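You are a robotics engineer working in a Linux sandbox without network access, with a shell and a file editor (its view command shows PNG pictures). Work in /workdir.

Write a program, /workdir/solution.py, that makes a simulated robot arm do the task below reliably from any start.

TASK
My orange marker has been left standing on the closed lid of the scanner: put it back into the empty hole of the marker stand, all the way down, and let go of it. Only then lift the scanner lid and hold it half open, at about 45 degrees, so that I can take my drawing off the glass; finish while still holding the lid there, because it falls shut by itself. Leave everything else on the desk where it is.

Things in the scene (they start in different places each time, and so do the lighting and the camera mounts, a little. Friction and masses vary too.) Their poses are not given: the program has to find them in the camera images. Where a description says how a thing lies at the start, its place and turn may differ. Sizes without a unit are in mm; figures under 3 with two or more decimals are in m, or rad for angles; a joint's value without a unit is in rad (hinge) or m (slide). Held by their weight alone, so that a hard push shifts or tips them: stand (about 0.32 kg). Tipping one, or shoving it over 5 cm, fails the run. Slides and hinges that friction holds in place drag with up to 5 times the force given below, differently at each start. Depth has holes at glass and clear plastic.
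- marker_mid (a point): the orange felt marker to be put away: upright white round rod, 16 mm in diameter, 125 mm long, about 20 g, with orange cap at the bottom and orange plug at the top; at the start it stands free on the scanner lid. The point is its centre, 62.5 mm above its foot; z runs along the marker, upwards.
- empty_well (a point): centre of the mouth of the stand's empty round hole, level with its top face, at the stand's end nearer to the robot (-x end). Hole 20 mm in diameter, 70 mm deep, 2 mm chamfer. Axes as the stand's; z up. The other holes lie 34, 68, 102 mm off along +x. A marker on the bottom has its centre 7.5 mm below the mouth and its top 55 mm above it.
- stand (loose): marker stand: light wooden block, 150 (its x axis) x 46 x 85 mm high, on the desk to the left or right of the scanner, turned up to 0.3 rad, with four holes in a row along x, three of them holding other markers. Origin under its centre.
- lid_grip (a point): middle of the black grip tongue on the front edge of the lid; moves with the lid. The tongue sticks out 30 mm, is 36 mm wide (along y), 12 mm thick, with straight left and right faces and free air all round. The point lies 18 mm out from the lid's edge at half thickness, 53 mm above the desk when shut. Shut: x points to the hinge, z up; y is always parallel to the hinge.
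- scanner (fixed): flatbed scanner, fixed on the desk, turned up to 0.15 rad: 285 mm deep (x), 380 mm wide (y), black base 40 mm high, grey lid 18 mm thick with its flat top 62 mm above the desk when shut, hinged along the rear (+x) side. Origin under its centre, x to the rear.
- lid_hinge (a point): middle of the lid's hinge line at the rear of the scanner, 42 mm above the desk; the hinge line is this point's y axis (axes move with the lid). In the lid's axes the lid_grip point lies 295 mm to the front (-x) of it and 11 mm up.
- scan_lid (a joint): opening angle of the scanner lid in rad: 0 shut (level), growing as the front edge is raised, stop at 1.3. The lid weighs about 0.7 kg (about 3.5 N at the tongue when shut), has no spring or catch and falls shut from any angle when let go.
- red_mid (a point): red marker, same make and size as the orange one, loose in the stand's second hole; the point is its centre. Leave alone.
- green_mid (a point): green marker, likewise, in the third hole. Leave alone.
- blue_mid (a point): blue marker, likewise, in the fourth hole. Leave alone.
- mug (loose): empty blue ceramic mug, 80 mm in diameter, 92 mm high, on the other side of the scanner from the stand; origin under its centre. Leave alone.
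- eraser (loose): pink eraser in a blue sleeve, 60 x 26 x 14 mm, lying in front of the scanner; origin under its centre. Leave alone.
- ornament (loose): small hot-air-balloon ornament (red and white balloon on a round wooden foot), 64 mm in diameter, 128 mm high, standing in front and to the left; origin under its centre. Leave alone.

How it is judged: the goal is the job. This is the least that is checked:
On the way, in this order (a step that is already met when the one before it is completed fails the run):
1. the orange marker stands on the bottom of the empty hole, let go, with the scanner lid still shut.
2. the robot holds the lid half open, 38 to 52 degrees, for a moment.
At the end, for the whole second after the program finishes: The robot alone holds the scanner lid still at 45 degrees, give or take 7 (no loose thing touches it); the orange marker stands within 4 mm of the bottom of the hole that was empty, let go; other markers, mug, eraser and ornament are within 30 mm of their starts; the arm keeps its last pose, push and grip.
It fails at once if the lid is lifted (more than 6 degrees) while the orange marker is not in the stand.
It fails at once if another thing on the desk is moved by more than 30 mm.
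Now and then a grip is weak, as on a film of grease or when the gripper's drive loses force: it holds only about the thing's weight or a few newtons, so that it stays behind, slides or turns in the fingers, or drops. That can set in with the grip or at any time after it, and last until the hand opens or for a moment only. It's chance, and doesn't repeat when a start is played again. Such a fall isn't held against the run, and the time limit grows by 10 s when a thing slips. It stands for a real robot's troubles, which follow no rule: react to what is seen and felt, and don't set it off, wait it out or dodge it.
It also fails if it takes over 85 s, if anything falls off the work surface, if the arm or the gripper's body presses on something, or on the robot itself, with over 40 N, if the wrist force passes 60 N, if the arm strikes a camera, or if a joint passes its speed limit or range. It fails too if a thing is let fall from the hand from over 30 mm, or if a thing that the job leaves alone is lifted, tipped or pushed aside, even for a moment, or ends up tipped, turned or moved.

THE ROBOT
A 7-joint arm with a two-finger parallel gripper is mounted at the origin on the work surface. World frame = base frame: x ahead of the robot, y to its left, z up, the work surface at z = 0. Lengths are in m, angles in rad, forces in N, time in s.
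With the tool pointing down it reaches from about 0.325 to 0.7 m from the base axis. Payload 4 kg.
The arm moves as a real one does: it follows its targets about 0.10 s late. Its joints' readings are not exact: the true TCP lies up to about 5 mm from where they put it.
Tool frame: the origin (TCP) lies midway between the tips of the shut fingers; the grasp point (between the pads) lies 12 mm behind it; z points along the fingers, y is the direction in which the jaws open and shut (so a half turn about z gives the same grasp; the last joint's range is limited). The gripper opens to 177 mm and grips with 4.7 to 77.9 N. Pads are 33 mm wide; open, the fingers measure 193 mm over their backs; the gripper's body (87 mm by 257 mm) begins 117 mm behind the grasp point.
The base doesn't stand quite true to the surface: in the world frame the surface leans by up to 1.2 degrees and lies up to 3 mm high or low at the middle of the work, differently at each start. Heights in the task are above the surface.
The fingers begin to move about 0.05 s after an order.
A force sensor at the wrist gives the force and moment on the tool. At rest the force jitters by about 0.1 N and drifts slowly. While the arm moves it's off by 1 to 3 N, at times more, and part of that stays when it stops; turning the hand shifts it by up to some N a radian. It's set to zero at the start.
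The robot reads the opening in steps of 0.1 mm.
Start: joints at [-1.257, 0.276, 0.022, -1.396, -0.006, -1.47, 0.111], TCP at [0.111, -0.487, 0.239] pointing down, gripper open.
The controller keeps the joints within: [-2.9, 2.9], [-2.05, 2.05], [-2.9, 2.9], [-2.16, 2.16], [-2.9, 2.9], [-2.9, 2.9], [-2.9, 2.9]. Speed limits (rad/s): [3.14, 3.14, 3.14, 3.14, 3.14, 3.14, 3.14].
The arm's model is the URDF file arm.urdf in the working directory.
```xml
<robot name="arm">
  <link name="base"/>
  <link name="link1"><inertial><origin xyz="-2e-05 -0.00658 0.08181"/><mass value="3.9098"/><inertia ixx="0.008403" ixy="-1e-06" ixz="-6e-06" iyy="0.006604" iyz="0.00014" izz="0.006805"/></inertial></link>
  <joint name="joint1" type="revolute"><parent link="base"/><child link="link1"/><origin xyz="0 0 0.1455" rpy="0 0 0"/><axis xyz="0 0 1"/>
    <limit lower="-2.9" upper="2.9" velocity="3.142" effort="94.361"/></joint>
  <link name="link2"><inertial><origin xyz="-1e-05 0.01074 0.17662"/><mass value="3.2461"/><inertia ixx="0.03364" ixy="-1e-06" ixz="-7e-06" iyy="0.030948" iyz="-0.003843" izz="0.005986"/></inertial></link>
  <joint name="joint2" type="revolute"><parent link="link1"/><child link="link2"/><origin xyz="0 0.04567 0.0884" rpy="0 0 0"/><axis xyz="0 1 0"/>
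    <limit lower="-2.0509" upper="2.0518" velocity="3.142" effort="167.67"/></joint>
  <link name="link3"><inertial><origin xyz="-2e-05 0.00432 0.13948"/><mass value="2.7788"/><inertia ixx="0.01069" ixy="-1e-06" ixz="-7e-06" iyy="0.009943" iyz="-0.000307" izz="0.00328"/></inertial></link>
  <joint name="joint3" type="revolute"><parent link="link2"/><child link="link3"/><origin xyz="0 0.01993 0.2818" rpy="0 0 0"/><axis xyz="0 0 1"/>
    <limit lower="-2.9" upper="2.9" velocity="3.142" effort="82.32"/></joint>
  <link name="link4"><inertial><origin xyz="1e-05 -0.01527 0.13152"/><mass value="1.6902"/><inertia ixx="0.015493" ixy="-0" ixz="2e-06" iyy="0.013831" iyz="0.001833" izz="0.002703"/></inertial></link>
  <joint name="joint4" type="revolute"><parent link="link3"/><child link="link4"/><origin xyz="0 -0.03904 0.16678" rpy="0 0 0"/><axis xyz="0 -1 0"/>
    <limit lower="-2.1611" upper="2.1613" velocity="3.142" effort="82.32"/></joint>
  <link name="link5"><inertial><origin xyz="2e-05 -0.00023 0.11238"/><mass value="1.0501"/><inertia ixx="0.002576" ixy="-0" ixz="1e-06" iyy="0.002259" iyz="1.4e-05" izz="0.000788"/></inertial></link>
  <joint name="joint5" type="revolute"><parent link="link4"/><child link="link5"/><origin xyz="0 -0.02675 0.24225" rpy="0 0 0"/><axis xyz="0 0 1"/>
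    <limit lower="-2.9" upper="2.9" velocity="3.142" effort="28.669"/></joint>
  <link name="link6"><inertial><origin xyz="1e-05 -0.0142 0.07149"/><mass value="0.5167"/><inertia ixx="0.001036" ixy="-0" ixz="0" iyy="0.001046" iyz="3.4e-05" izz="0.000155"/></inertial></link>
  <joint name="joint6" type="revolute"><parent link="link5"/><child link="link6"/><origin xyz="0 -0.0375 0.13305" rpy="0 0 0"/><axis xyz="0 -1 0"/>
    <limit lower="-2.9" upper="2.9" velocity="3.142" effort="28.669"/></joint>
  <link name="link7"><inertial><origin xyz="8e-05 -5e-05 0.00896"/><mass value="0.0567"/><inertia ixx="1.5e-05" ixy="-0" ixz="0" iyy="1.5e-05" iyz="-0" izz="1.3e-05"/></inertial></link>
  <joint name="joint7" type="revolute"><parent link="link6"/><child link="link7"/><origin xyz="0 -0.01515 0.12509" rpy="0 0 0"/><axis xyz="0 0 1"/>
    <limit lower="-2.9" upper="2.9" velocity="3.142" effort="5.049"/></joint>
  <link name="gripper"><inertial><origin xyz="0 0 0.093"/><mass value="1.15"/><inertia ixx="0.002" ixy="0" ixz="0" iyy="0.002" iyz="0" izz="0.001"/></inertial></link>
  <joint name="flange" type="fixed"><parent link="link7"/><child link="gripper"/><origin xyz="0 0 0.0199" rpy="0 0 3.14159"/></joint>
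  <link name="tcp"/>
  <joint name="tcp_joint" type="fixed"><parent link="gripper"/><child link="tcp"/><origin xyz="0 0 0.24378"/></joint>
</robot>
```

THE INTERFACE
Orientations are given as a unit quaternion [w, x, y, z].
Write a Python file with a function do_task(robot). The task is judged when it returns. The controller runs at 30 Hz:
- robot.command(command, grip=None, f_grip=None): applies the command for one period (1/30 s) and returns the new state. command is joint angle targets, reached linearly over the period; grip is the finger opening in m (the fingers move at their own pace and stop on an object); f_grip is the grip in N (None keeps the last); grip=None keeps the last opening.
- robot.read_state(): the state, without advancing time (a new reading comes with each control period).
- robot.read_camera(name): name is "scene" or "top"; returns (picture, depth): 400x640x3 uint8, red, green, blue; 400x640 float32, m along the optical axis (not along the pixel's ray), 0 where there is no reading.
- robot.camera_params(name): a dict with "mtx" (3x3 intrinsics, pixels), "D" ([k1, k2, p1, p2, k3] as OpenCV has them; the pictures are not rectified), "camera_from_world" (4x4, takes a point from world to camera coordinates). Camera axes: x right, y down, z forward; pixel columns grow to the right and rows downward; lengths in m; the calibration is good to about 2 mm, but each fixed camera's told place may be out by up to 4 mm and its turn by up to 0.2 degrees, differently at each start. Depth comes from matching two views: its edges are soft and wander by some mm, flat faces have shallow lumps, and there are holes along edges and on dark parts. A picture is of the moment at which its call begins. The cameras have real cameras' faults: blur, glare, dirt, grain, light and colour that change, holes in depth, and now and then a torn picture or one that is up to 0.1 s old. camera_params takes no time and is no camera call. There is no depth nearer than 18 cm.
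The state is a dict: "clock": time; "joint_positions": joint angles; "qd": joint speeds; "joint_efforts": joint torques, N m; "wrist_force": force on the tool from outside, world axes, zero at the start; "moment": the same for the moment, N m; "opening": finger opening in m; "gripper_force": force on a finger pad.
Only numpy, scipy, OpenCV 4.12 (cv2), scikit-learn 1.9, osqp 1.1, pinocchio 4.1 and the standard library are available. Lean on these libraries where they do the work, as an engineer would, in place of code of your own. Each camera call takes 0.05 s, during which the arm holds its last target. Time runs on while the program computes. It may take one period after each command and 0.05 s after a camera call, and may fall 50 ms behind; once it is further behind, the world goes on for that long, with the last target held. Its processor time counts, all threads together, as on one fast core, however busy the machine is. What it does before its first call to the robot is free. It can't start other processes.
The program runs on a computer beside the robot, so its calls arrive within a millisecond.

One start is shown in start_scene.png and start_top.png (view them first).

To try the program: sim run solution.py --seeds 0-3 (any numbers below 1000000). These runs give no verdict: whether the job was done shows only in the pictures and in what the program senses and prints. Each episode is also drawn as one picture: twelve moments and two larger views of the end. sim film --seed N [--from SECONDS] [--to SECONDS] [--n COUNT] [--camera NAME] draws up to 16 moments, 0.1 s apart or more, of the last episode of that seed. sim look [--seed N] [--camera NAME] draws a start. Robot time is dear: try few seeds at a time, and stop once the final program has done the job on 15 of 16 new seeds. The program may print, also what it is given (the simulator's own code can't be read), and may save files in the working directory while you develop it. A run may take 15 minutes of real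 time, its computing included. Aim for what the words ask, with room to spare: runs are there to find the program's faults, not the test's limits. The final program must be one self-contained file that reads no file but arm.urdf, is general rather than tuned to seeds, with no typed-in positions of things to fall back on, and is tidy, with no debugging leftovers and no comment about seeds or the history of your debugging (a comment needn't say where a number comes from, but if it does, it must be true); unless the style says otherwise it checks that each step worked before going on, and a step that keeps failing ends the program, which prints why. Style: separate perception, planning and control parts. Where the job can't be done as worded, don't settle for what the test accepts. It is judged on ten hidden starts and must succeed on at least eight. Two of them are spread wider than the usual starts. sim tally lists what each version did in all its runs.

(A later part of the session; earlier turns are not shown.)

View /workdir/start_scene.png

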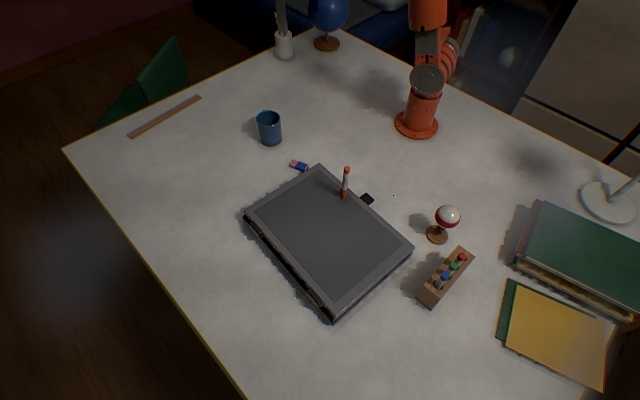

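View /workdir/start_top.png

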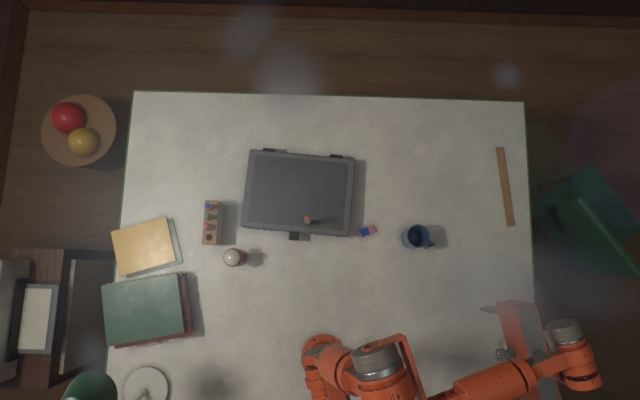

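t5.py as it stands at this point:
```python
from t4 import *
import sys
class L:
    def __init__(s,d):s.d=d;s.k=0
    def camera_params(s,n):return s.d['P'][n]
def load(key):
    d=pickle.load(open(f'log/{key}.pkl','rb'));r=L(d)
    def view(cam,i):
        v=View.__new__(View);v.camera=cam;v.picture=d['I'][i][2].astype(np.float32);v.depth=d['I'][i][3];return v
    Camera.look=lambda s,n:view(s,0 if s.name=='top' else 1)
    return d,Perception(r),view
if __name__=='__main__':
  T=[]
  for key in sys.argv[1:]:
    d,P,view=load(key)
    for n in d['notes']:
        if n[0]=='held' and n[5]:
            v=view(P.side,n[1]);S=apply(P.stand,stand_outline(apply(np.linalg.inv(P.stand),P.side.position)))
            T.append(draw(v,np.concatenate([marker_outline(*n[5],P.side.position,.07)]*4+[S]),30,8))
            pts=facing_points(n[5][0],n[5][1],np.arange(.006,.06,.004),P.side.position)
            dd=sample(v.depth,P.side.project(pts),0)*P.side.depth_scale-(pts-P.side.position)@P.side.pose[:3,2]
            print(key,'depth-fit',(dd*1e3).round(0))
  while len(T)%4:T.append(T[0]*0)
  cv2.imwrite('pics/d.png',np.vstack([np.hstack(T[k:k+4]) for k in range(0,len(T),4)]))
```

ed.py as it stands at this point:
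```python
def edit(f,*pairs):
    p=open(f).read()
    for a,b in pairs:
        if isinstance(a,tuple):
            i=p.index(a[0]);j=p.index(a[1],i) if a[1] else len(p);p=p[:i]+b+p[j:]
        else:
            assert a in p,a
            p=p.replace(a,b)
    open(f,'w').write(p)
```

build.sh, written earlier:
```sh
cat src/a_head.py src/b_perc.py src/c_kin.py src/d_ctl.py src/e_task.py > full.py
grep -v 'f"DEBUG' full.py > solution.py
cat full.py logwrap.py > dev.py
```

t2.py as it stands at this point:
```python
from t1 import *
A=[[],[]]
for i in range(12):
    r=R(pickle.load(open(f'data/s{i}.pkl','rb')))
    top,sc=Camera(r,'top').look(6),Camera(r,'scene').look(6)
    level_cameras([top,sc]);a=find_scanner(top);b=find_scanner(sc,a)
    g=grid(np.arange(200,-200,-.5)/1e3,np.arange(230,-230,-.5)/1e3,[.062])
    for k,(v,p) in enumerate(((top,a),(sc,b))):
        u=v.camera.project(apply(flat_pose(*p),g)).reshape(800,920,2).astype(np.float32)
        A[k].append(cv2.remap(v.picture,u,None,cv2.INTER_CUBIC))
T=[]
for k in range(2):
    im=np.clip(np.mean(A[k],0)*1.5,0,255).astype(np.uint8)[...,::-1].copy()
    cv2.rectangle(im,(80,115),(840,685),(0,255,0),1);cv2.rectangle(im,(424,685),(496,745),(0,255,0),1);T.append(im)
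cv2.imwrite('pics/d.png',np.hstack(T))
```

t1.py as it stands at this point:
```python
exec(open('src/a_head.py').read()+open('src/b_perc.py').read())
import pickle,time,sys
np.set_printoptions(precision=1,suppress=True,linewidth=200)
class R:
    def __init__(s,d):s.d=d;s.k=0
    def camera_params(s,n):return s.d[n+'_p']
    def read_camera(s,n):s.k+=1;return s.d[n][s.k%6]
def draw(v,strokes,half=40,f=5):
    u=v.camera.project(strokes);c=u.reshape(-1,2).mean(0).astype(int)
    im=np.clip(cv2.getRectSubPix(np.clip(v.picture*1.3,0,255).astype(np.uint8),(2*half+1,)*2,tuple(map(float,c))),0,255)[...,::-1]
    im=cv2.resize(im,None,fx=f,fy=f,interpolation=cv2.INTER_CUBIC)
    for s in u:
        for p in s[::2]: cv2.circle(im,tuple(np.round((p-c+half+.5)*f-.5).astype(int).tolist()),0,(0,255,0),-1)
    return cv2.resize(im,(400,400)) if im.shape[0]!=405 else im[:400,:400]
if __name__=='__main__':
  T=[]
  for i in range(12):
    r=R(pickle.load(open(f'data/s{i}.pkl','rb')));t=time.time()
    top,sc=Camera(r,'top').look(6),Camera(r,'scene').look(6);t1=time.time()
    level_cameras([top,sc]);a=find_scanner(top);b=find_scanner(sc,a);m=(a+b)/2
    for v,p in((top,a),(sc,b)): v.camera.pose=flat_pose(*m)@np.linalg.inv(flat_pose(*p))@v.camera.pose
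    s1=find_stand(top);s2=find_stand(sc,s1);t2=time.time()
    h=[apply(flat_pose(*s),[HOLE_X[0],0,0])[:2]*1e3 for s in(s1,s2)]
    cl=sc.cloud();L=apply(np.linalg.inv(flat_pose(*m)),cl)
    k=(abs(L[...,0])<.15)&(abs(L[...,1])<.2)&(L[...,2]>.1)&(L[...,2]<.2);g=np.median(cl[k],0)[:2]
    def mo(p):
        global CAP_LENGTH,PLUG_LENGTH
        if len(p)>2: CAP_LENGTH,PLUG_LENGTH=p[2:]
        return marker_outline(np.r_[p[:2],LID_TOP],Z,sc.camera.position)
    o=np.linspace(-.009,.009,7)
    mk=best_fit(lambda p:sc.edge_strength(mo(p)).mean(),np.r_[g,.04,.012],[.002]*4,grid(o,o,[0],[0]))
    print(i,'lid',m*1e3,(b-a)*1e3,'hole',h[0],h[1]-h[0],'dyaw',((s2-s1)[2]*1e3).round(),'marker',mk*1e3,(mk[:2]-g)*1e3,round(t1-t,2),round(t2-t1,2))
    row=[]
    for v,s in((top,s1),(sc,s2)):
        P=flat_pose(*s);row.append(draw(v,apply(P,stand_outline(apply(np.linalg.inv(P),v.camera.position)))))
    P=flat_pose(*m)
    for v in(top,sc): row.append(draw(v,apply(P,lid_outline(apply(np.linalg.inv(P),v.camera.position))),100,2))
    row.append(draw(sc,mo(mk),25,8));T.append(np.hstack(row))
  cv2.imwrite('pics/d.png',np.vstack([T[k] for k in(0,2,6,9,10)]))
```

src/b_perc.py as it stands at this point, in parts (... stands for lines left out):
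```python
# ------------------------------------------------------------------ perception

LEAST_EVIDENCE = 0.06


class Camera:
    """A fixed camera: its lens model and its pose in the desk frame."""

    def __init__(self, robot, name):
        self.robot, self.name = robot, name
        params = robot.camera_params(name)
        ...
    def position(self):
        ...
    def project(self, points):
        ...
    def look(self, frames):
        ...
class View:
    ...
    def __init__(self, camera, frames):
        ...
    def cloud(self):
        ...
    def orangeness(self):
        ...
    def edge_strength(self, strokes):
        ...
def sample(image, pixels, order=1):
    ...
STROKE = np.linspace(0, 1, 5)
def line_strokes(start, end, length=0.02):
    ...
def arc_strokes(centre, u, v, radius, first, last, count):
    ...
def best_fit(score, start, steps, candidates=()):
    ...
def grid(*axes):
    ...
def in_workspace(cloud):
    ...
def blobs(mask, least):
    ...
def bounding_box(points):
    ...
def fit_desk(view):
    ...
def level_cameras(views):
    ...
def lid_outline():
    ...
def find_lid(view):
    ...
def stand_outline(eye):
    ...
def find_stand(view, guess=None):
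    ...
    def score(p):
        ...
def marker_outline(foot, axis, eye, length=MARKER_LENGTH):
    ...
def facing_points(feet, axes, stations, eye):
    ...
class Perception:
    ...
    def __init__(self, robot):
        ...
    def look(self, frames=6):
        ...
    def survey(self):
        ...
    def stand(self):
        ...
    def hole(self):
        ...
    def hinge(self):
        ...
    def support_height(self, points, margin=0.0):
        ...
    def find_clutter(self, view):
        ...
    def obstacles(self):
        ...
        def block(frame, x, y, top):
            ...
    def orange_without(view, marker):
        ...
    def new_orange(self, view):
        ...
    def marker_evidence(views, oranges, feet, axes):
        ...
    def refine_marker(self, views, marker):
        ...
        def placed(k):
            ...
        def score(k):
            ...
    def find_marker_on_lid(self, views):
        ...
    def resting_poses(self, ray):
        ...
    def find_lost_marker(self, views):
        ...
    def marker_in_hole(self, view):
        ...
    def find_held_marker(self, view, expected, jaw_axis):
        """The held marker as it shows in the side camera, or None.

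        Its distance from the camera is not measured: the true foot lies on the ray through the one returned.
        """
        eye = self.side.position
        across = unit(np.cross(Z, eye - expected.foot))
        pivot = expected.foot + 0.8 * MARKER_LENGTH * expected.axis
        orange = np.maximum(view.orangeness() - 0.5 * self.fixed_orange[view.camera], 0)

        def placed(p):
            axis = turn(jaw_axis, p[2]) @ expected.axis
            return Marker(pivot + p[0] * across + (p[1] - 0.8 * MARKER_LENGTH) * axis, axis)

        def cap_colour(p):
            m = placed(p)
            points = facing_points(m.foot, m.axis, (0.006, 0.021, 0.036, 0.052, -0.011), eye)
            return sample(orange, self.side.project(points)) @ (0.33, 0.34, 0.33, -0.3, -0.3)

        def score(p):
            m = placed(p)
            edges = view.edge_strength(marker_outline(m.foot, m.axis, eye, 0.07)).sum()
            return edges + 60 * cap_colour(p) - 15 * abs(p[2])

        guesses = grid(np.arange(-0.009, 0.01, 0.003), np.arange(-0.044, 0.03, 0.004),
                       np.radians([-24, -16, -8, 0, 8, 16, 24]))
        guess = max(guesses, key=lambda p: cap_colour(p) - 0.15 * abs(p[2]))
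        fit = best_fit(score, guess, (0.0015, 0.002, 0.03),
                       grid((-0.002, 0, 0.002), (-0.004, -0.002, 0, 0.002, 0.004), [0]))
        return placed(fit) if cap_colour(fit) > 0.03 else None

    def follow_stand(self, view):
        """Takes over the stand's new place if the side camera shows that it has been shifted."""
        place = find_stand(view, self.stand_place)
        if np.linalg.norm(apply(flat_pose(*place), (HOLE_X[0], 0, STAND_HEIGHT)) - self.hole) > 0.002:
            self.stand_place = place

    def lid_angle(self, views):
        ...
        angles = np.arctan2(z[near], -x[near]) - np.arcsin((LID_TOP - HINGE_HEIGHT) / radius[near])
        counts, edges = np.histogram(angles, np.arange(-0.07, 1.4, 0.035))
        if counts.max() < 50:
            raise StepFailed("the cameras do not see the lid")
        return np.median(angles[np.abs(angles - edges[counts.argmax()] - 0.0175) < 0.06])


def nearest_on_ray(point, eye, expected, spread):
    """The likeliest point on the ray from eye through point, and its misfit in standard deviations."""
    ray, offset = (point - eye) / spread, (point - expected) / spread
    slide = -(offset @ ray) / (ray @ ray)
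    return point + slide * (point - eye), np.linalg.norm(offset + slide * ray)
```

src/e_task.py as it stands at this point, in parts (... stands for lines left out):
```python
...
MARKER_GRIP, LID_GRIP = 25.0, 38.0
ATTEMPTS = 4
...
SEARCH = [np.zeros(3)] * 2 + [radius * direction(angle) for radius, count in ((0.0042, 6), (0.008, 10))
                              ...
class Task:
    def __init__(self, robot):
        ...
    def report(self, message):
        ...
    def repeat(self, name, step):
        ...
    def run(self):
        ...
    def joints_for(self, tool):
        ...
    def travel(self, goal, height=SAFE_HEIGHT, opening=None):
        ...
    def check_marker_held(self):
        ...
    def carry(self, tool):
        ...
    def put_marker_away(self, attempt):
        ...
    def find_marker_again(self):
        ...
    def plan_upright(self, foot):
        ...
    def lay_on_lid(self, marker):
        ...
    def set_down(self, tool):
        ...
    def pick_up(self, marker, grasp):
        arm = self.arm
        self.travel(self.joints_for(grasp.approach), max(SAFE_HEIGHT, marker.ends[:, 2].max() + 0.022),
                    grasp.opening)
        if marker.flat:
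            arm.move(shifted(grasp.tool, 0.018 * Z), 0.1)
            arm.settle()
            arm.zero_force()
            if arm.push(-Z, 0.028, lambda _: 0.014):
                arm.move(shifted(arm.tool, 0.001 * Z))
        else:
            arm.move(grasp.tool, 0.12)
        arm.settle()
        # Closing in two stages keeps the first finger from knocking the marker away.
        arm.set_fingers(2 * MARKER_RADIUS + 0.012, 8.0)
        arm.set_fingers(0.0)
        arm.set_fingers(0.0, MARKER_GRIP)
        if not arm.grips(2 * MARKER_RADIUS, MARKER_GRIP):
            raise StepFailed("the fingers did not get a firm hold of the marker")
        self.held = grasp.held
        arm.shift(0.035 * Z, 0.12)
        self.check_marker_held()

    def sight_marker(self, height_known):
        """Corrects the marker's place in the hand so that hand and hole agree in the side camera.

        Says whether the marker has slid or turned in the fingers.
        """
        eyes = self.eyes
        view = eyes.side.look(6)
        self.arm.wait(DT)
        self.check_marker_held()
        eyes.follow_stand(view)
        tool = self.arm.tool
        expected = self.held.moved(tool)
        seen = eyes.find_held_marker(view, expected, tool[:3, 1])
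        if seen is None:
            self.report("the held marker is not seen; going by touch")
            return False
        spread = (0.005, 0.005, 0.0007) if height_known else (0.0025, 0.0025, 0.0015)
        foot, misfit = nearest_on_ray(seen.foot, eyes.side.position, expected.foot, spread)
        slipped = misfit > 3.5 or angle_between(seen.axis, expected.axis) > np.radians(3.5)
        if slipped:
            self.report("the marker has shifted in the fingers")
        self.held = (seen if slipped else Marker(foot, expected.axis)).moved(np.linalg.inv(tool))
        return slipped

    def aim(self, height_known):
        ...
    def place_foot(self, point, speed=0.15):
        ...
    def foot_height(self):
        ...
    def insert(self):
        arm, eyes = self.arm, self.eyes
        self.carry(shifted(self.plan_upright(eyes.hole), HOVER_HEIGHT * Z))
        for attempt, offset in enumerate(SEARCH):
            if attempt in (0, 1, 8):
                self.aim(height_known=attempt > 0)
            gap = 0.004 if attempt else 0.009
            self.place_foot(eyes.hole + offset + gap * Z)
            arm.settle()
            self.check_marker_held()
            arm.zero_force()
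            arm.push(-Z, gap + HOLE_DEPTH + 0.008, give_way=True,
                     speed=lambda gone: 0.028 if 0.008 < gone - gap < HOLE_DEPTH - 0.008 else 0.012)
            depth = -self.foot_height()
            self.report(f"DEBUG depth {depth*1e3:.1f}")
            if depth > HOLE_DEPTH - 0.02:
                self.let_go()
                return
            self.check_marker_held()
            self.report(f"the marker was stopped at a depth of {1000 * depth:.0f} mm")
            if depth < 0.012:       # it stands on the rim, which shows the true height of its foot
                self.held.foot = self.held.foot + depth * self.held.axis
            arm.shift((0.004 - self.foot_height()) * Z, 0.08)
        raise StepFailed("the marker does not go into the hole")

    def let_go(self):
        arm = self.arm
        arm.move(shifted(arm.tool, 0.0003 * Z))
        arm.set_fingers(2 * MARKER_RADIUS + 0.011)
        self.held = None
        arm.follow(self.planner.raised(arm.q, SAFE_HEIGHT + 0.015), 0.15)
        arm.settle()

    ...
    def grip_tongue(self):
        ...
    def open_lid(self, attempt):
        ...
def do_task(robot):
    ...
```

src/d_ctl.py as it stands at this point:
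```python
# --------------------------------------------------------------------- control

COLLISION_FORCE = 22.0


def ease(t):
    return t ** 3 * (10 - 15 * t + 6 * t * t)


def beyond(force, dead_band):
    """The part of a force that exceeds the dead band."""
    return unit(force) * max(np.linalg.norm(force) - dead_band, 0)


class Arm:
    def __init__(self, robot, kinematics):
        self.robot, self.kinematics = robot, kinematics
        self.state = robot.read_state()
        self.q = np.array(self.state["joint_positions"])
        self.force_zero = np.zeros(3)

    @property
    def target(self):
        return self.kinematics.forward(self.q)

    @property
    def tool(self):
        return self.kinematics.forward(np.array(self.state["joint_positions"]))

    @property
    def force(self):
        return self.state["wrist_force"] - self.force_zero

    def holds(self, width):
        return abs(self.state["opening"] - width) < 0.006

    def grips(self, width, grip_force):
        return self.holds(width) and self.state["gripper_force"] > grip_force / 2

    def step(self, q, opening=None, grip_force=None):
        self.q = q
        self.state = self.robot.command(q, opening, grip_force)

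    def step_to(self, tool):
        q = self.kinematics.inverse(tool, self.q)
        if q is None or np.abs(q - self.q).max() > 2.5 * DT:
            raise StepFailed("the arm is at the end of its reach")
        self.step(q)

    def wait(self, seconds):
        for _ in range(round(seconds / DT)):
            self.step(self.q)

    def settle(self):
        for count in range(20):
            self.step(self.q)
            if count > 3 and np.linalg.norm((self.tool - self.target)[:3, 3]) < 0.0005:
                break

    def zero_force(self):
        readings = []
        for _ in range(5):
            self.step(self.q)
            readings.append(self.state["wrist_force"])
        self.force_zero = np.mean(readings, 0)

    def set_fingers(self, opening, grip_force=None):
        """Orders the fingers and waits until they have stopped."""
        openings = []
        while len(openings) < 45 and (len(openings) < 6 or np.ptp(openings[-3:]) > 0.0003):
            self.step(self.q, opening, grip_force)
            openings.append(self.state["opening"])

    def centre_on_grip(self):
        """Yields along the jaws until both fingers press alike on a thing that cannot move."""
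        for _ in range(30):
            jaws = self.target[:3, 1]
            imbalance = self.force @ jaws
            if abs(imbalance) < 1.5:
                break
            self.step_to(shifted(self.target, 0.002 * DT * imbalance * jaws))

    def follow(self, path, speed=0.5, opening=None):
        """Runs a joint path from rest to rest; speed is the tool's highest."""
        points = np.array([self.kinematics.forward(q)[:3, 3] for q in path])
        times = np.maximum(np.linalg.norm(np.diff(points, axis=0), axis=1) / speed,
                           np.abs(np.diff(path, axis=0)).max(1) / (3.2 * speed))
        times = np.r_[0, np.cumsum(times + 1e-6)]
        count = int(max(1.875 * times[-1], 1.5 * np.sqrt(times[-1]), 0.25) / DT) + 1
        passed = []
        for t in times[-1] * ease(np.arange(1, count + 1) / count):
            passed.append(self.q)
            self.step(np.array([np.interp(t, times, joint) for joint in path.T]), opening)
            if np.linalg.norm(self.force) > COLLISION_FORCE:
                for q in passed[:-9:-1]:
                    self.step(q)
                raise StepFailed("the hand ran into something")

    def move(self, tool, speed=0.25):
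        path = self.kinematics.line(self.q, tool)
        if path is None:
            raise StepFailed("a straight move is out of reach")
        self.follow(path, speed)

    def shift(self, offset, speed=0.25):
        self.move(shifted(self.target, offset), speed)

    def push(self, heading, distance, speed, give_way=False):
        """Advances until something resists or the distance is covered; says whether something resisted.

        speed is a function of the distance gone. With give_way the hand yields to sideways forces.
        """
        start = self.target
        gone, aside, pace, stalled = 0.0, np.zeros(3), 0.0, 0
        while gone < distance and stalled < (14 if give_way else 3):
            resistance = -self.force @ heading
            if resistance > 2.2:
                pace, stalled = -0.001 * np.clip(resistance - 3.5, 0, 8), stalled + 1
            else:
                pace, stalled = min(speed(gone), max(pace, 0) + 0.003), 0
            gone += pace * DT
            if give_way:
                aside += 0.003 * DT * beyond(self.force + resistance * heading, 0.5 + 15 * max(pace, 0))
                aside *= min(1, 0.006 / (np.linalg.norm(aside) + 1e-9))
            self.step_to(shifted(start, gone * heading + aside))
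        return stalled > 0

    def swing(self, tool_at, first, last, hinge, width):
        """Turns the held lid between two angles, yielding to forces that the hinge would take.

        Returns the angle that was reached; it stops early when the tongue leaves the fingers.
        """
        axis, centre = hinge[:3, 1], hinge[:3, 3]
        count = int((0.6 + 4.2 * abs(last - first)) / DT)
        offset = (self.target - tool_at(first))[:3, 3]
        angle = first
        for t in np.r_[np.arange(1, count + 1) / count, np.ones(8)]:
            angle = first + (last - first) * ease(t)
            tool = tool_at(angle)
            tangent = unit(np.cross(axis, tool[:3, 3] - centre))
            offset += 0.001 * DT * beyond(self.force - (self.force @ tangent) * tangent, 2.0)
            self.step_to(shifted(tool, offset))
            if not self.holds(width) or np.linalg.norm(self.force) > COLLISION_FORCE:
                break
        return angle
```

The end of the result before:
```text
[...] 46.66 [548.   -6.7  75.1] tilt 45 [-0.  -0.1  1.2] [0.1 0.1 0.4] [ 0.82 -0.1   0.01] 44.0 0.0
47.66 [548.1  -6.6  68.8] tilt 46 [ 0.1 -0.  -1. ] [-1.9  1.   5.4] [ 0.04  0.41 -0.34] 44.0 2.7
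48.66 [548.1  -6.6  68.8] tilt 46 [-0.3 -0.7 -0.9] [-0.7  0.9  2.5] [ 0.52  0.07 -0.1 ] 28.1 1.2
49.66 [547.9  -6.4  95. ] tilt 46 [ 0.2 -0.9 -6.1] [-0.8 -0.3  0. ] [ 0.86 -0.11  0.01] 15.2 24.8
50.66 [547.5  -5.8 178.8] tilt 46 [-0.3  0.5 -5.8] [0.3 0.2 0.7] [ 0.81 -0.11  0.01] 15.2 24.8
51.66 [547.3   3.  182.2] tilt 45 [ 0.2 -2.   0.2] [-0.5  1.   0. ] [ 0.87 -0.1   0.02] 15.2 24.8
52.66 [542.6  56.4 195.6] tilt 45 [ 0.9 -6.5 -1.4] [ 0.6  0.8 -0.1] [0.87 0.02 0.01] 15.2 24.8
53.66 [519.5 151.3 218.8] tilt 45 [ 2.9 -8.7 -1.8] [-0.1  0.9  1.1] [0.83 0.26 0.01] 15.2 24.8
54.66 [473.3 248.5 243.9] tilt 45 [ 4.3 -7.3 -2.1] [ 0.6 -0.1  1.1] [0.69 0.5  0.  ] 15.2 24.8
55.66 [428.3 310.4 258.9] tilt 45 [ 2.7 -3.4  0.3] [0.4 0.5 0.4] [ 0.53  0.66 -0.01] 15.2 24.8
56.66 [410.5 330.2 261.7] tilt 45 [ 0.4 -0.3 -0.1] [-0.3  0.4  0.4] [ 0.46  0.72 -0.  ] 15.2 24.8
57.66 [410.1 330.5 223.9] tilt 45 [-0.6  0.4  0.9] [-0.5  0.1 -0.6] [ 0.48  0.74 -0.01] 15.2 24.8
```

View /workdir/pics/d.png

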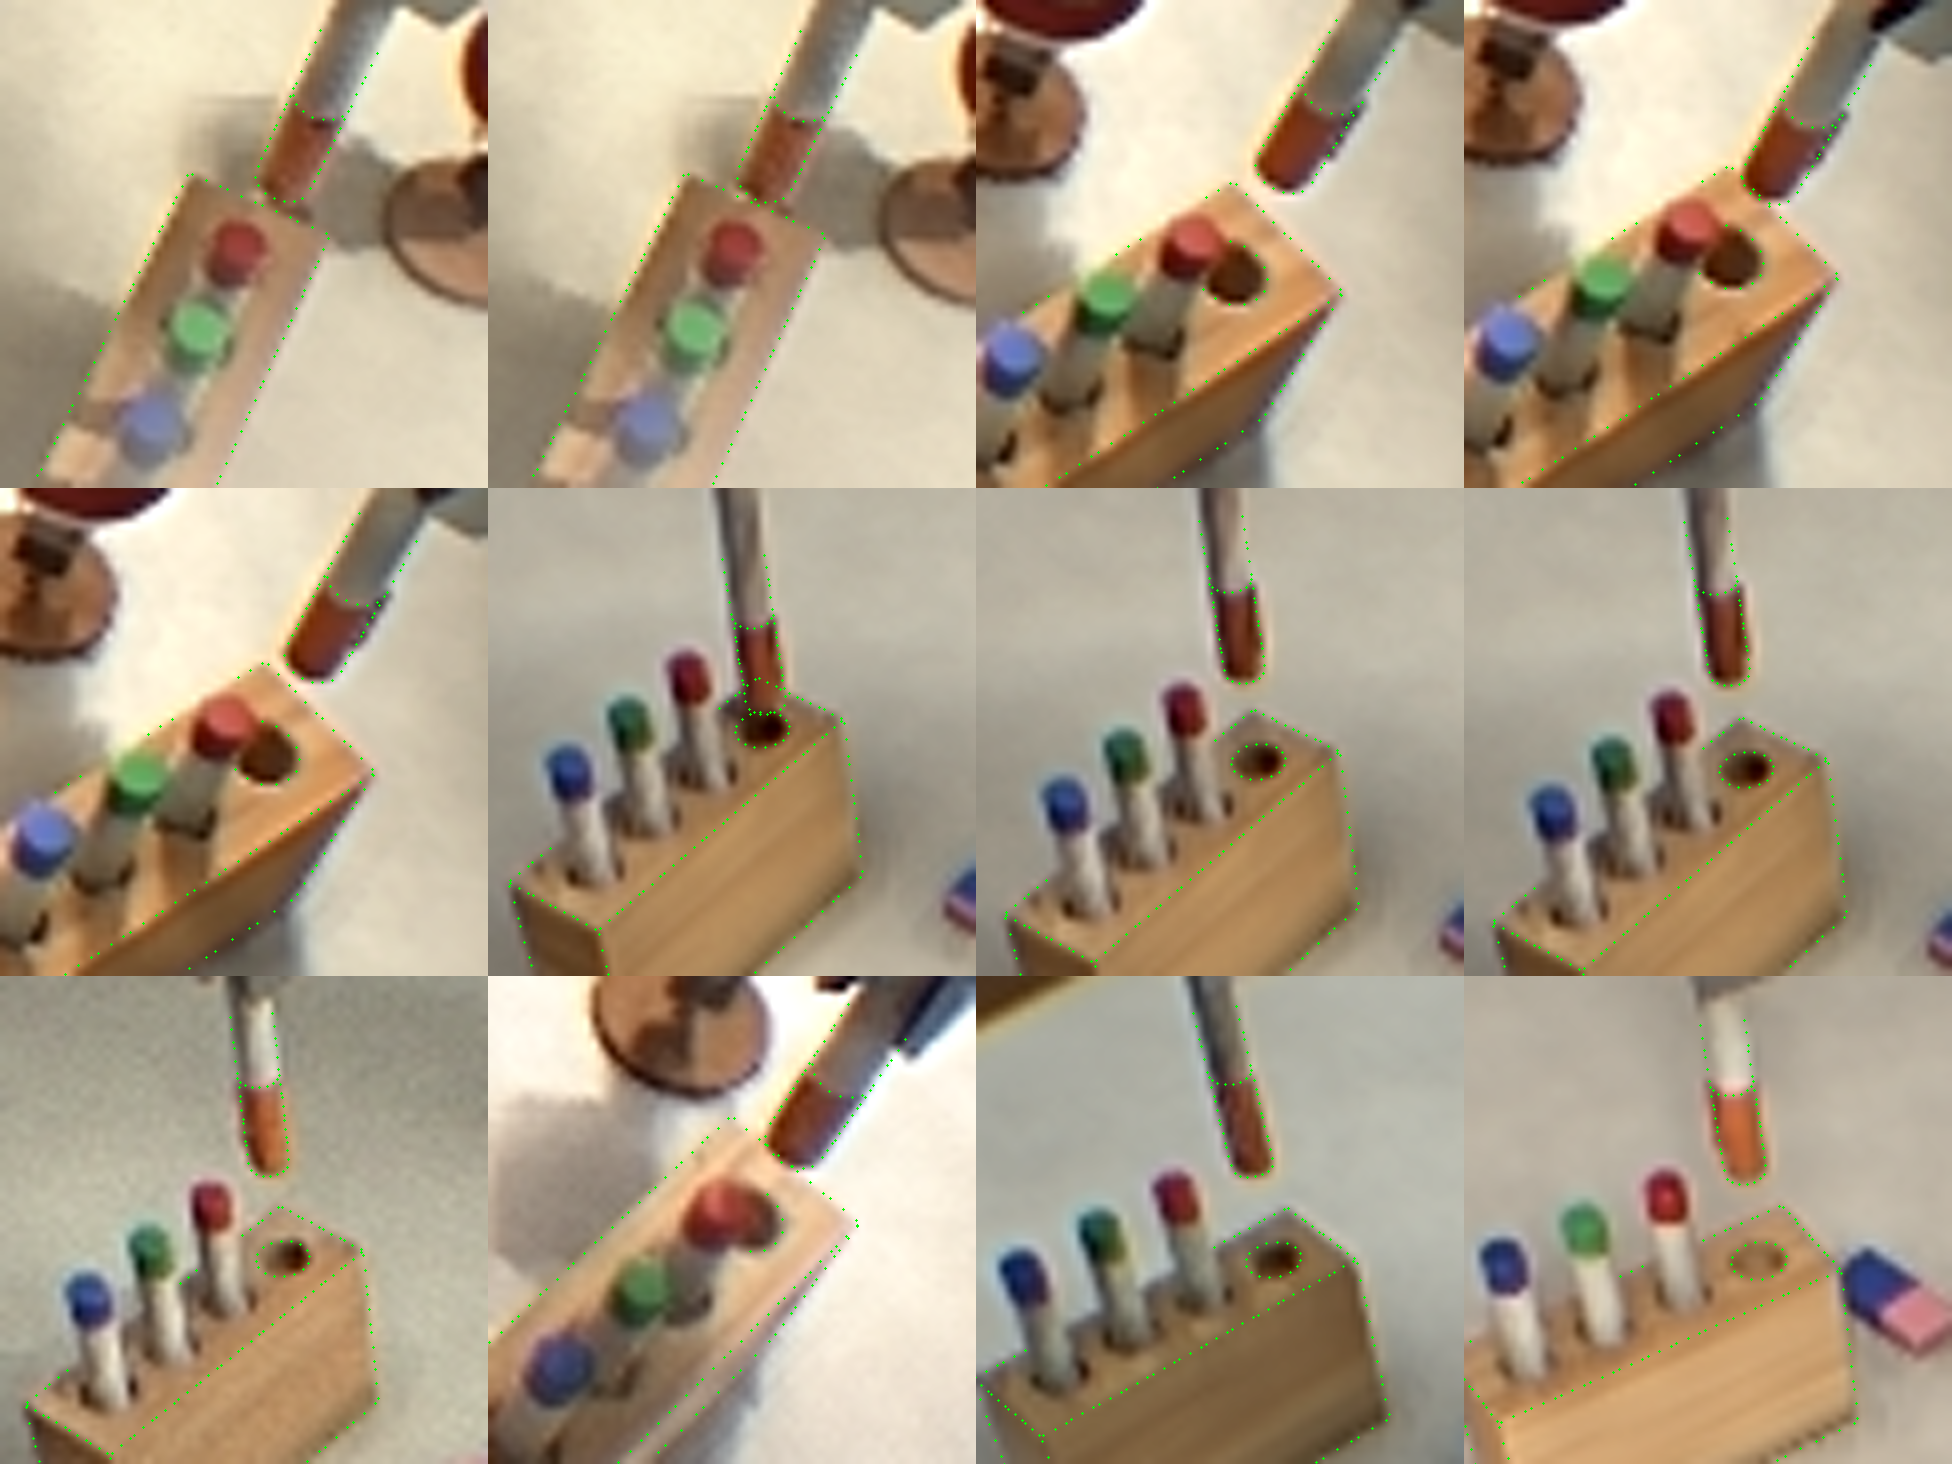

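```bash
cd /workdir; cat > t6.py <<'E'
from t5 import *
import glob
def plugs(eye):
    S=[]
    for x in HOLE_X[1:]:
        top=np.array([x,0,STAND_MARKER_TOP]);side=unit(np.cross(Z,eye-top));front=np.cross(side,Z)
        S+=[arc_strokes(top,-front,side,MARKER_RADIUS,-1.6,1.6,4),arc_strokes(top-PLUG_LENGTH*Z,front,side,MARKER_RADIUS,-1.6,1.6,4)]
    return np.concatenate(S)
def test(name,P,V):
    out=[]
    for v in V:
        box=find_stand(v,P.stand_place);eye=apply(np.linalg.inv(P.stand),v.camera.position);o=plugs(eye)
        pl=best_fit(lambda p:v.edge_strength(apply(flat_pose(*p,box[2]),o)).sum(),box[:2],(.002,.002))
        out.append((pl-box[:2])*1e3)
    print(name,'L' if P.hole[1]>0 else 'R','plug-box top',out[0].round(1),'scene',out[1].round(1))
for i in range(12):
    r=R(pickle.load(open(f'data/s{i}.pkl','rb')));P=Perception(r);test(i,P,P.look())
for f in sorted(glob.glob('log/*')):
    d,P,view=load(f[4:10]);v=view(P.side,1);o=[]
    def res(pts):return np.nanmedian(sample(v.depth,P.side.project(pts),0)*P.side.depth_scale-(pts-P.side.position)@P.side.pose[:3,2])*1e3
    print(f,'plug depth',[round(res(apply(P.stand,facing_points(np.array([x,0,0]),Z,np.arange(.115,.137,.003),apply(np.linalg.inv(P.stand),P.side.position)))),1).item() for x in HOLE_X[1:]],'face',round(res(apply(P.stand,grid(np.arange(-.06,.06,.005),[.023],np.arange(.02,.07,.005)))),1),round(res(apply(P.stand,grid([.075],np.arange(-.012,.013,.004),np.arange(.02,.07,.005)))),1))
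    if '151213' in f:
        S=apply(P.stand,stand_outline(apply(np.linalg.inv(P.stand),P.side.position)));cv2.imwrite('pics/d.png',draw(v,S,45,12))
E
python3 t6.py
```

View /workdir/pics/d.png

```text
0 R plug-box top [-0.4 -1.4] scene [ 0.2 -0.1]
1 R plug-box top [ 0.6 -1.5] scene [ 0.5 -0.3]
2 R plug-box top [-1.  -0.7] scene [-0.5 -0.6]
3 R plug-box top [ 0.6 -1. ] scene [ 0.1 -1.2]
4 R plug-box top [ 1.4 -0.5] scene [ 1.1 -0.1]
5 L plug-box top [1.7 4.3] scene [-0.1 -1. ]
6 L plug-box top [1.1 0.7] scene [ 1.  -0.3]
7 R plug-box top [ 0.4 -0.7] scene [-0.3 -0.6]
8 L plug-box top [0.7 1.8] scene [-0.1  0.5]
9 L plug-box top [ 0.9 -0.7] scene [ 0.  -0.2]
10 L plug-box top [1.5 0.8] scene [-0.4 -0.2]
11 R plug-box top [ 1.7 -1. ] scene [ 1.  -0.8]
log/022370.pkl plug depth [6.9, 0.1, 2.5] face 1.9 -2.4
log/043133.pkl plug depth [-0.5, 4.5, -0.8] face 4.8 -5.0
log/053595.pkl plug depth [8.2, 3.9, 3.2] face 2.1 1.8
log/100030.pkl plug depth [3.9, 4.8, 2.1] face 3.6 2.1
log/101470.pkl plug depth [7.8, 4.7, 2.4] face 0.4 0.8
log/110698.pkl plug depth [-3.2, -0.7, -0.4] face -8.8 -6.3
log/140221.pkl plug depth [3.3, 5.7, 3.5] face 2.1 4.0
log/151213.pkl plug depth [1.5, 3.9, 0.3] face -30.1 0.6
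log/167347.pkl plug depth [0.5, 3.8, 3.8] face 2.0 4.2
log/205805.pkl plug depth [4.8, 5.0, 4.7] face 2.7 2.1
log/206328.pkl plug depth [7.2, 3.9, 3.5] face 1.2 4.3
log/283717.pkl plug depth [1.4, 0.9, 1.2] face -3.9 2.3
```

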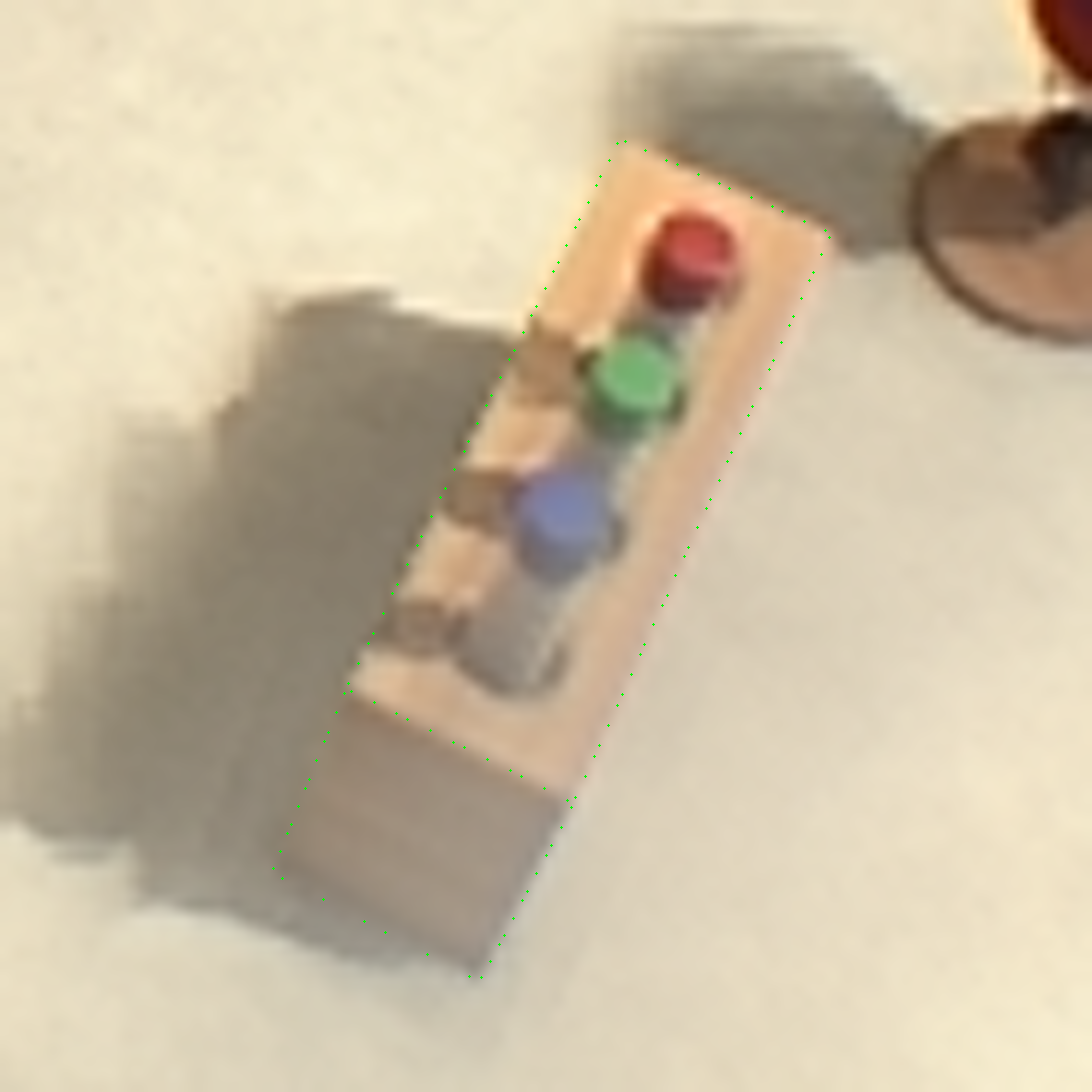

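```bash
cd /workdir; python3 - <<'E'
from ed import edit
edit('src/b_perc.py',
('''        """The held marker as it shows in the side camera, or None.

        Its distance from the camera is not measured: the true foot lies on the ray through the one returned.
        """''','''        """The held marker as it shows in the side camera's picture, or None.

        The picture leaves its distance open: the true foot lies on the ray through the one returned.
        """'''),
("    def follow_stand",'''    def depth_excess(self, view, marker):
        """How much farther from the camera the marker's depth readings are than the marker given; NaN if none."""
        camera = view.camera
        points = facing_points(marker.foot, marker.axis, np.arange(0.028, 0.064, 0.003), camera.position)
        excess = (sample(view.depth, camera.project(points), 0) * camera.depth_scale
                  - (points - camera.position) @ camera.pose[:3, 2])
        excess = excess[np.abs(excess) < 0.03]
        # A thin rod's depth blends a little with what lies behind it.
        return np.median(excess) - 0.003 if len(excess) > 5 else np.nan

    def follow_stand'''),
(("def nearest_on_ray",None),'''def likeliest_on_ray(point, eye, excess, expected, spread):
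    """Weighs a point seen from eye, whose depth read excess farther, against the expected one.

    Returns the likeliest point on the ray and its misfit in standard deviations.
    """
    ray = unit(point - eye)
    slopes, residuals = ray / spread, (point - expected) / spread
    if np.isfinite(excess):
        slopes, residuals = np.r_[slopes, 1 / DEPTH_SPREAD], np.r_[residuals, -excess / DEPTH_SPREAD]
    slide = -(residuals @ slopes) / (slopes @ slopes)
    return point + slide * ray, np.linalg.norm(residuals + slide * slopes)


'''),("LEAST_EVIDENCE = 0.06\n","LEAST_EVIDENCE = 0.06\nDEPTH_SPREAD = 0.003\n"))
edit('src/e_task.py',
(("        spread = (0.005","        return slipped"),'''        sighting = seen.foot, eyes.side.position, eyes.depth_excess(view, seen), expected.foot
        spread = (0.005, 0.005, 0.0007) if height_known else (0.0025, 0.0025, 0.002)
        foot, misfit = likeliest_on_ray(*sighting, spread)
        turned = angle_between(seen.axis, expected.axis) > np.radians(3)
        slipped = turned or misfit > 3.5
        if slipped:
            self.report("the marker has shifted in the fingers")
            foot, _ = likeliest_on_ray(*sighting, (0.007, 0.007, 0.03))
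        self.report(f"DEBUG excess {sighting[2]*1e3:.1f} misfit {misfit:.1f} corr {(foot-expected.foot)*1e3}")
        self.held = Marker(foot, seen.axis if turned else expected.axis).moved(np.linalg.inv(tool))
'''),
("            if arm.push(-Z, 0.028, lambda _: 0.014):\n                arm.move(shifted(arm.tool, 0.001 * Z))\n","            arm.push(-Z, 0.028, lambda _: 0.014)\n            arm.back_off(Z)\n"),
("        arm.move(shifted(arm.tool, 0.0003 * Z))\n","        arm.back_off(Z)\n"),
("give_way=True,","probe=self.held.foot,"),
('self.report(f"DEBUG depth {depth*1e3:.1f}")','self.report(f"DEBUG depth {depth*1e3:.1f} lateral {(apply(arm.tool,self.held.foot)-eyes.hole-offset)[:2]*1e3}")'),
)
edit('src/d_ctl.py',
("COLLISION_FORCE = 22.0\n","COLLISION_FORCE = 22.0\nJOINT_SPEEDS = np.array([1.5, 1.5, 1.5, 1.5, 1.9, 1.9, 1.9])\nFORCE_SENSOR = -0.275 * Z       # in the tool frame\n"),
("self.force_zero = np.zeros(3)","self.force_zero, self.moment_zero = np.zeros((2, 3))"),
("    def holds(",'''    def force_at(self, point):
        """Force on a point of the tool frame. The moment shows its sideways part with far less noise."""
        lever = self.tool[:3, :3] @ (point - FORCE_SENSOR)
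        moment = self.state["moment"] - self.moment_zero
        return ((self.force @ lever) * lever + np.cross(moment, lever)) / (lever @ lever)

    def holds('''),
('''            readings.append(self.state["wrist_force"])
        self.force_zero = np.mean(readings, 0)''','''            readings.append((self.state["wrist_force"], self.state["moment"]))
        self.force_zero, self.moment_zero = np.mean(readings, 0)'''),
("np.abs(np.diff(path, axis=0)).max(1) / (3.2 * speed))","(np.abs(np.diff(path, axis=0)) / JOINT_SPEEDS).max(1))"),
("speed, give_way=False):","speed, probe=None):"),
("With give_way the hand yields to sideways forces.","The hand yields to sideways forces on the\n        point probe of the tool frame, if one is given."),
("(14 if give_way else 3)","(3 if probe is None else 14)"),
('''            if give_way:
                aside += 0.003 * DT * beyond(self.force + resistance * heading, 0.5 + 15 * max(pace, 0))
''','''            if probe is not None:
                force = self.force_at(probe)
                aside += 0.004 * DT * beyond(force - (force @ heading) * heading, 0.2)
'''),
("    def swing(",'''    def back_off(self, heading):
        """Withdraws until the contact that a push ended in is relieved."""
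        for _ in range(25):
            if self.force @ heading < 1.2:
                break
            self.step_to(shifted(self.target, 0.007 * DT * heading))

    def swing('''))
E
sh build.sh; cat > off.py <<'E'

def setup(L):
    orig=Task.aim;r=(.003,.0045,.006,.0035)[L.key%4];a=L.key%360/57.3
    def aim(self,hk):
        orig(self,hk);self.held.foot=self.held.foot+r*direction(a);print('   TEST offset',self.arm.tool[:3,:3]@direction(a)*r*1e3)
    Task.aim=aim
    sw=Arm.swing;n=[0]
    def swing(self,*a):
        n[0]+=1
        if n[0]==1:
            t0=self.state['clock']+.6+L.key%7*.5;k=[0]
            def hook(g,f):
                if self.state['clock']>t0 and k[0]<8:
                    k[0]+=1
                    if k[0]==1:print('   TEST lid drop')
                    return (.039 if k[0]<8 else 0.),f
                return g,f
            L.hook=hook
        return sw(self,*a)
    Arm.swing=swing
E
cat dev.py off.py > dev_off.py; sim run dev_off.py --seeds 12-17
```

```text
seed 12: stopped at 10.70 s: the program stopped with an error, or used up its computing time (10.7 s, 0.3 s of it while the program computed)
  peaks (forces smoothed over 0.04 s; joint_speed as a share of its limit): {'wrist_N': 1.14, 'joint_speed': 0.34}
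  printed:
    Traceback (most recent call last):
      File "/workdir/dev_off.py", line 1338, in do_task
        try:_do(L)
            ~~~^^^
      File "/workdir/dev_off.py", line 1302, in do_task
        Task(robot).run()
        ~~~~~~~~~~~~~~~^^
      File "/workdir/dev_off.py", line 1065, in run
        self.repeat("putting the marker away", self.put_marker_away)
        ~~~~~~~~~~~^^^^^^^^^^^^^^^^^^^^^^^^^^^^^^^^^^^^^^^^^^^^^^^^^
      File "/workdir/dev_off.py", line 1058, in repeat
        return step(attempt)
      File "/workdir/dev_off.py", line 1105, in put_marker_away
        self.insert()
        ~~~~~~~~~~~^^
      File "/workdir/dev_off.py", line 1221, in insert
        self.aim(height_known=attempt > 0)
        ~~~~~~~~^^^^^^^^^^^^^^^^^^^^^^^^^^
    TypeError: setup.<locals>.aim() got an unexpected keyword argument 'height_known'
    end 10.7 log/055468.pkl
seed 13: stopped at 11.88 s: the program stopped with an error, or used up its computing time (11.88 s, 0.28 s of it while the program computed)
  peaks (forces smoothed over 0.04 s; joint_speed as a share of its limit): {'wrist_N': 1.24, 'joint_speed': 0.28}
  printed:
    Traceback (most recent call last):
      File "/workdir/dev_off.py", line 1338, in do_task
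        try:_do(L)
            ~~~^^^
      File "/workdir/dev_off.py", line 1302, in do_task
        Task(robot).run()
        ~~~~~~~~~~~~~~~^^
      File "/workdir/dev_off.py", line 1065, in run
        self.repeat("putting the marker away", self.put_marker_away)
        ~~~~~~~~~~~^^^^^^^^^^^^^^^^^^^^^^^^^^^^^^^^^^^^^^^^^^^^^^^^^
      File "/workdir/dev_off.py", line 1058, in repeat
        return step(attempt)
      File "/workdir/dev_off.py", line 1105, in put_marker_away
        self.insert()
        ~~~~~~~~~~~^^
      File "/workdir/dev_off.py", line 1221, in insert
        self.aim(height_known=attempt > 0)
        ~~~~~~~~^^^^^^^^^^^^^^^^^^^^^^^^^^
    TypeError: setup.<locals>.aim() got an unexpected keyword argument 'height_known'
    end 11.9 log/144565.pkl
seed 14: stopped at 12.26 s: the program stopped with an error, or used up its computing time (12.26 s, 0.29 s of it while the program computed)
  peaks (forces smoothed over 0.04 s; joint_speed as a share of its limit): {'wrist_N': 1.38, 'joint_speed': 0.28}
  printed:
    Traceback (most recent call last):
      File "/workdir/dev_off.py", line 1338, in do_task
        try:_do(L)
            ~~~^^^
      File "/workdir/dev_off.py", line 1302, in do_task
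        Task(robot).run()
        ~~~~~~~~~~~~~~~^^
      File "/workdir/dev_off.py", line 1065, in run
        self.repeat("putting the marker away", self.put_marker_away)
        ~~~~~~~~~~~^^^^^^^^^^^^^^^^^^^^^^^^^^^^^^^^^^^^^^^^^^^^^^^^^
      File "/workdir/dev_off.py", line 1058, in repeat
        return step(attempt)
      File "/workdir/dev_off.py", line 1105, in put_marker_away
        self.insert()
        ~~~~~~~~~~~^^
      File "/workdir/dev_off.py", line 1221, in insert
        self.aim(height_known=attempt > 0)
        ~~~~~~~~^^^^^^^^^^^^^^^^^^^^^^^^^^
    TypeError: setup.<locals>.aim() got an unexpected keyword argument 'height_known'
    end 12.3 log/145267.pkl
seed 15: stopped at 10.96 s: the program stopped with an error, or used up its computing time (10.96 s, 0.29 s of it while the program computed)
  peaks (forces smoothed over 0.04 s; joint_speed as a share of its limit): {'wrist_N': 1.18, 'joint_speed': 0.33}
  printed:
    Traceback (most recent call last):
      File "/workdir/dev_off.py", line 1338, in do_task
        try:_do(L)
            ~~~^^^
      File "/workdir/dev_off.py", line 1302, in do_task
        Task(robot).run()
        ~~~~~~~~~~~~~~~^^
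      File "/workdir/dev_off.py", line 1065, in run
        self.repeat("putting the marker away", self.put_marker_away)
        ~~~~~~~~~~~^^^^^^^^^^^^^^^^^^^^^^^^^^^^^^^^^^^^^^^^^^^^^^^^^
      File "/workdir/dev_off.py", line 1058, in repeat
        return step(attempt)
      File "/workdir/dev_off.py", line 1105, in put_marker_away
        self.insert()
        ~~~~~~~~~~~^^
      File "/workdir/dev_off.py", line 1221, in insert
        self.aim(height_known=attempt > 0)
        ~~~~~~~~^^^^^^^^^^^^^^^^^^^^^^^^^^
    TypeError: setup.<locals>.aim() got an unexpected keyword argument 'height_known'
    end 11.0 log/120126.pkl
seed 16: stopped at 13.00 s: the program stopped with an error, or used up its computing time (13.0 s, 0.27 s of it while the program computed)
  peaks (forces smoothed over 0.04 s; joint_speed as a share of its limit): {'wrist_N': 1.33, 'joint_speed': 0.28}
  printed:
    Traceback (most recent call last):
      File "/workdir/dev_off.py", line 1338, in do_task
        try:_do(L)
            ~~~^^^
      File "/workdir/dev_off.py", line 1302, in do_task
        Task(robot).run()
        ~~~~~~~~~~~~~~~^^
      File "/workdir/dev_off.py", line 1065, in run
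        self.repeat("putting the marker away", self.put_marker_away)
        ~~~~~~~~~~~^^^^^^^^^^^^^^^^^^^^^^^^^^^^^^^^^^^^^^^^^^^^^^^^^
      File "/workdir/dev_off.py", line 1058, in repeat
        return step(attempt)
      File "/workdir/dev_off.py", line 1105, in put_marker_away
        self.insert()
        ~~~~~~~~~~~^^
      File "/workdir/dev_off.py", line 1221, in insert
        self.aim(height_known=attempt > 0)
        ~~~~~~~~^^^^^^^^^^^^^^^^^^^^^^^^^^
    TypeError: setup.<locals>.aim() got an unexpected keyword argument 'height_known'
    end 13.0 log/256942.pkl
seed 17: stopped at 10.96 s: the program stopped with an error, or used up its computing time (10.96 s, 0.26 s of it while the program computed)
  peaks (forces smoothed over 0.04 s; joint_speed as a share of its limit): {'wrist_N': 1.41, 'joint_speed': 0.32}
  printed:
    Traceback (most recent call last):
      File "/workdir/dev_off.py", line 1338, in do_task
        try:_do(L)
            ~~~^^^
      File "/workdir/dev_off.py", line 1302, in do_task
        Task(robot).run()
        ~~~~~~~~~~~~~~~^^
      File "/workdir/dev_off.py", line 1065, in run
        self.repeat("putting the marker away", self.put_marker_away)
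        ~~~~~~~~~~~^^^^^^^^^^^^^^^^^^^^^^^^^^^^^^^^^^^^^^^^^^^^^^^^^
      File "/workdir/dev_off.py", line 1058, in repeat
        return step(attempt)
      File "/workdir/dev_off.py", line 1105, in put_marker_away
        self.insert()
        ~~~~~~~~~~~^^
      File "/workdir/dev_off.py", line 1221, in insert
        self.aim(height_known=attempt > 0)
        ~~~~~~~~^^^^^^^^^^^^^^^^^^^^^^^^^^
    TypeError: setup.<locals>.aim() got an unexpected keyword argument 'height_known'
    end 11.0 log/144816.pkl
seed 12 drawn, picture: /workdir/pics/film_34_12.png
seed 13 drawn, picture: /workdir/pics/film_34_13.png
seed 14 drawn, picture: /workdir/pics/film_34_14.png
seed 15 drawn, picture: /workdir/pics/film_34_15.png
seed 16 drawn, picture: /workdir/pics/film_34_16.png
seed 17 drawn, picture: /workdir/pics/film_34_17.png
6 run
```

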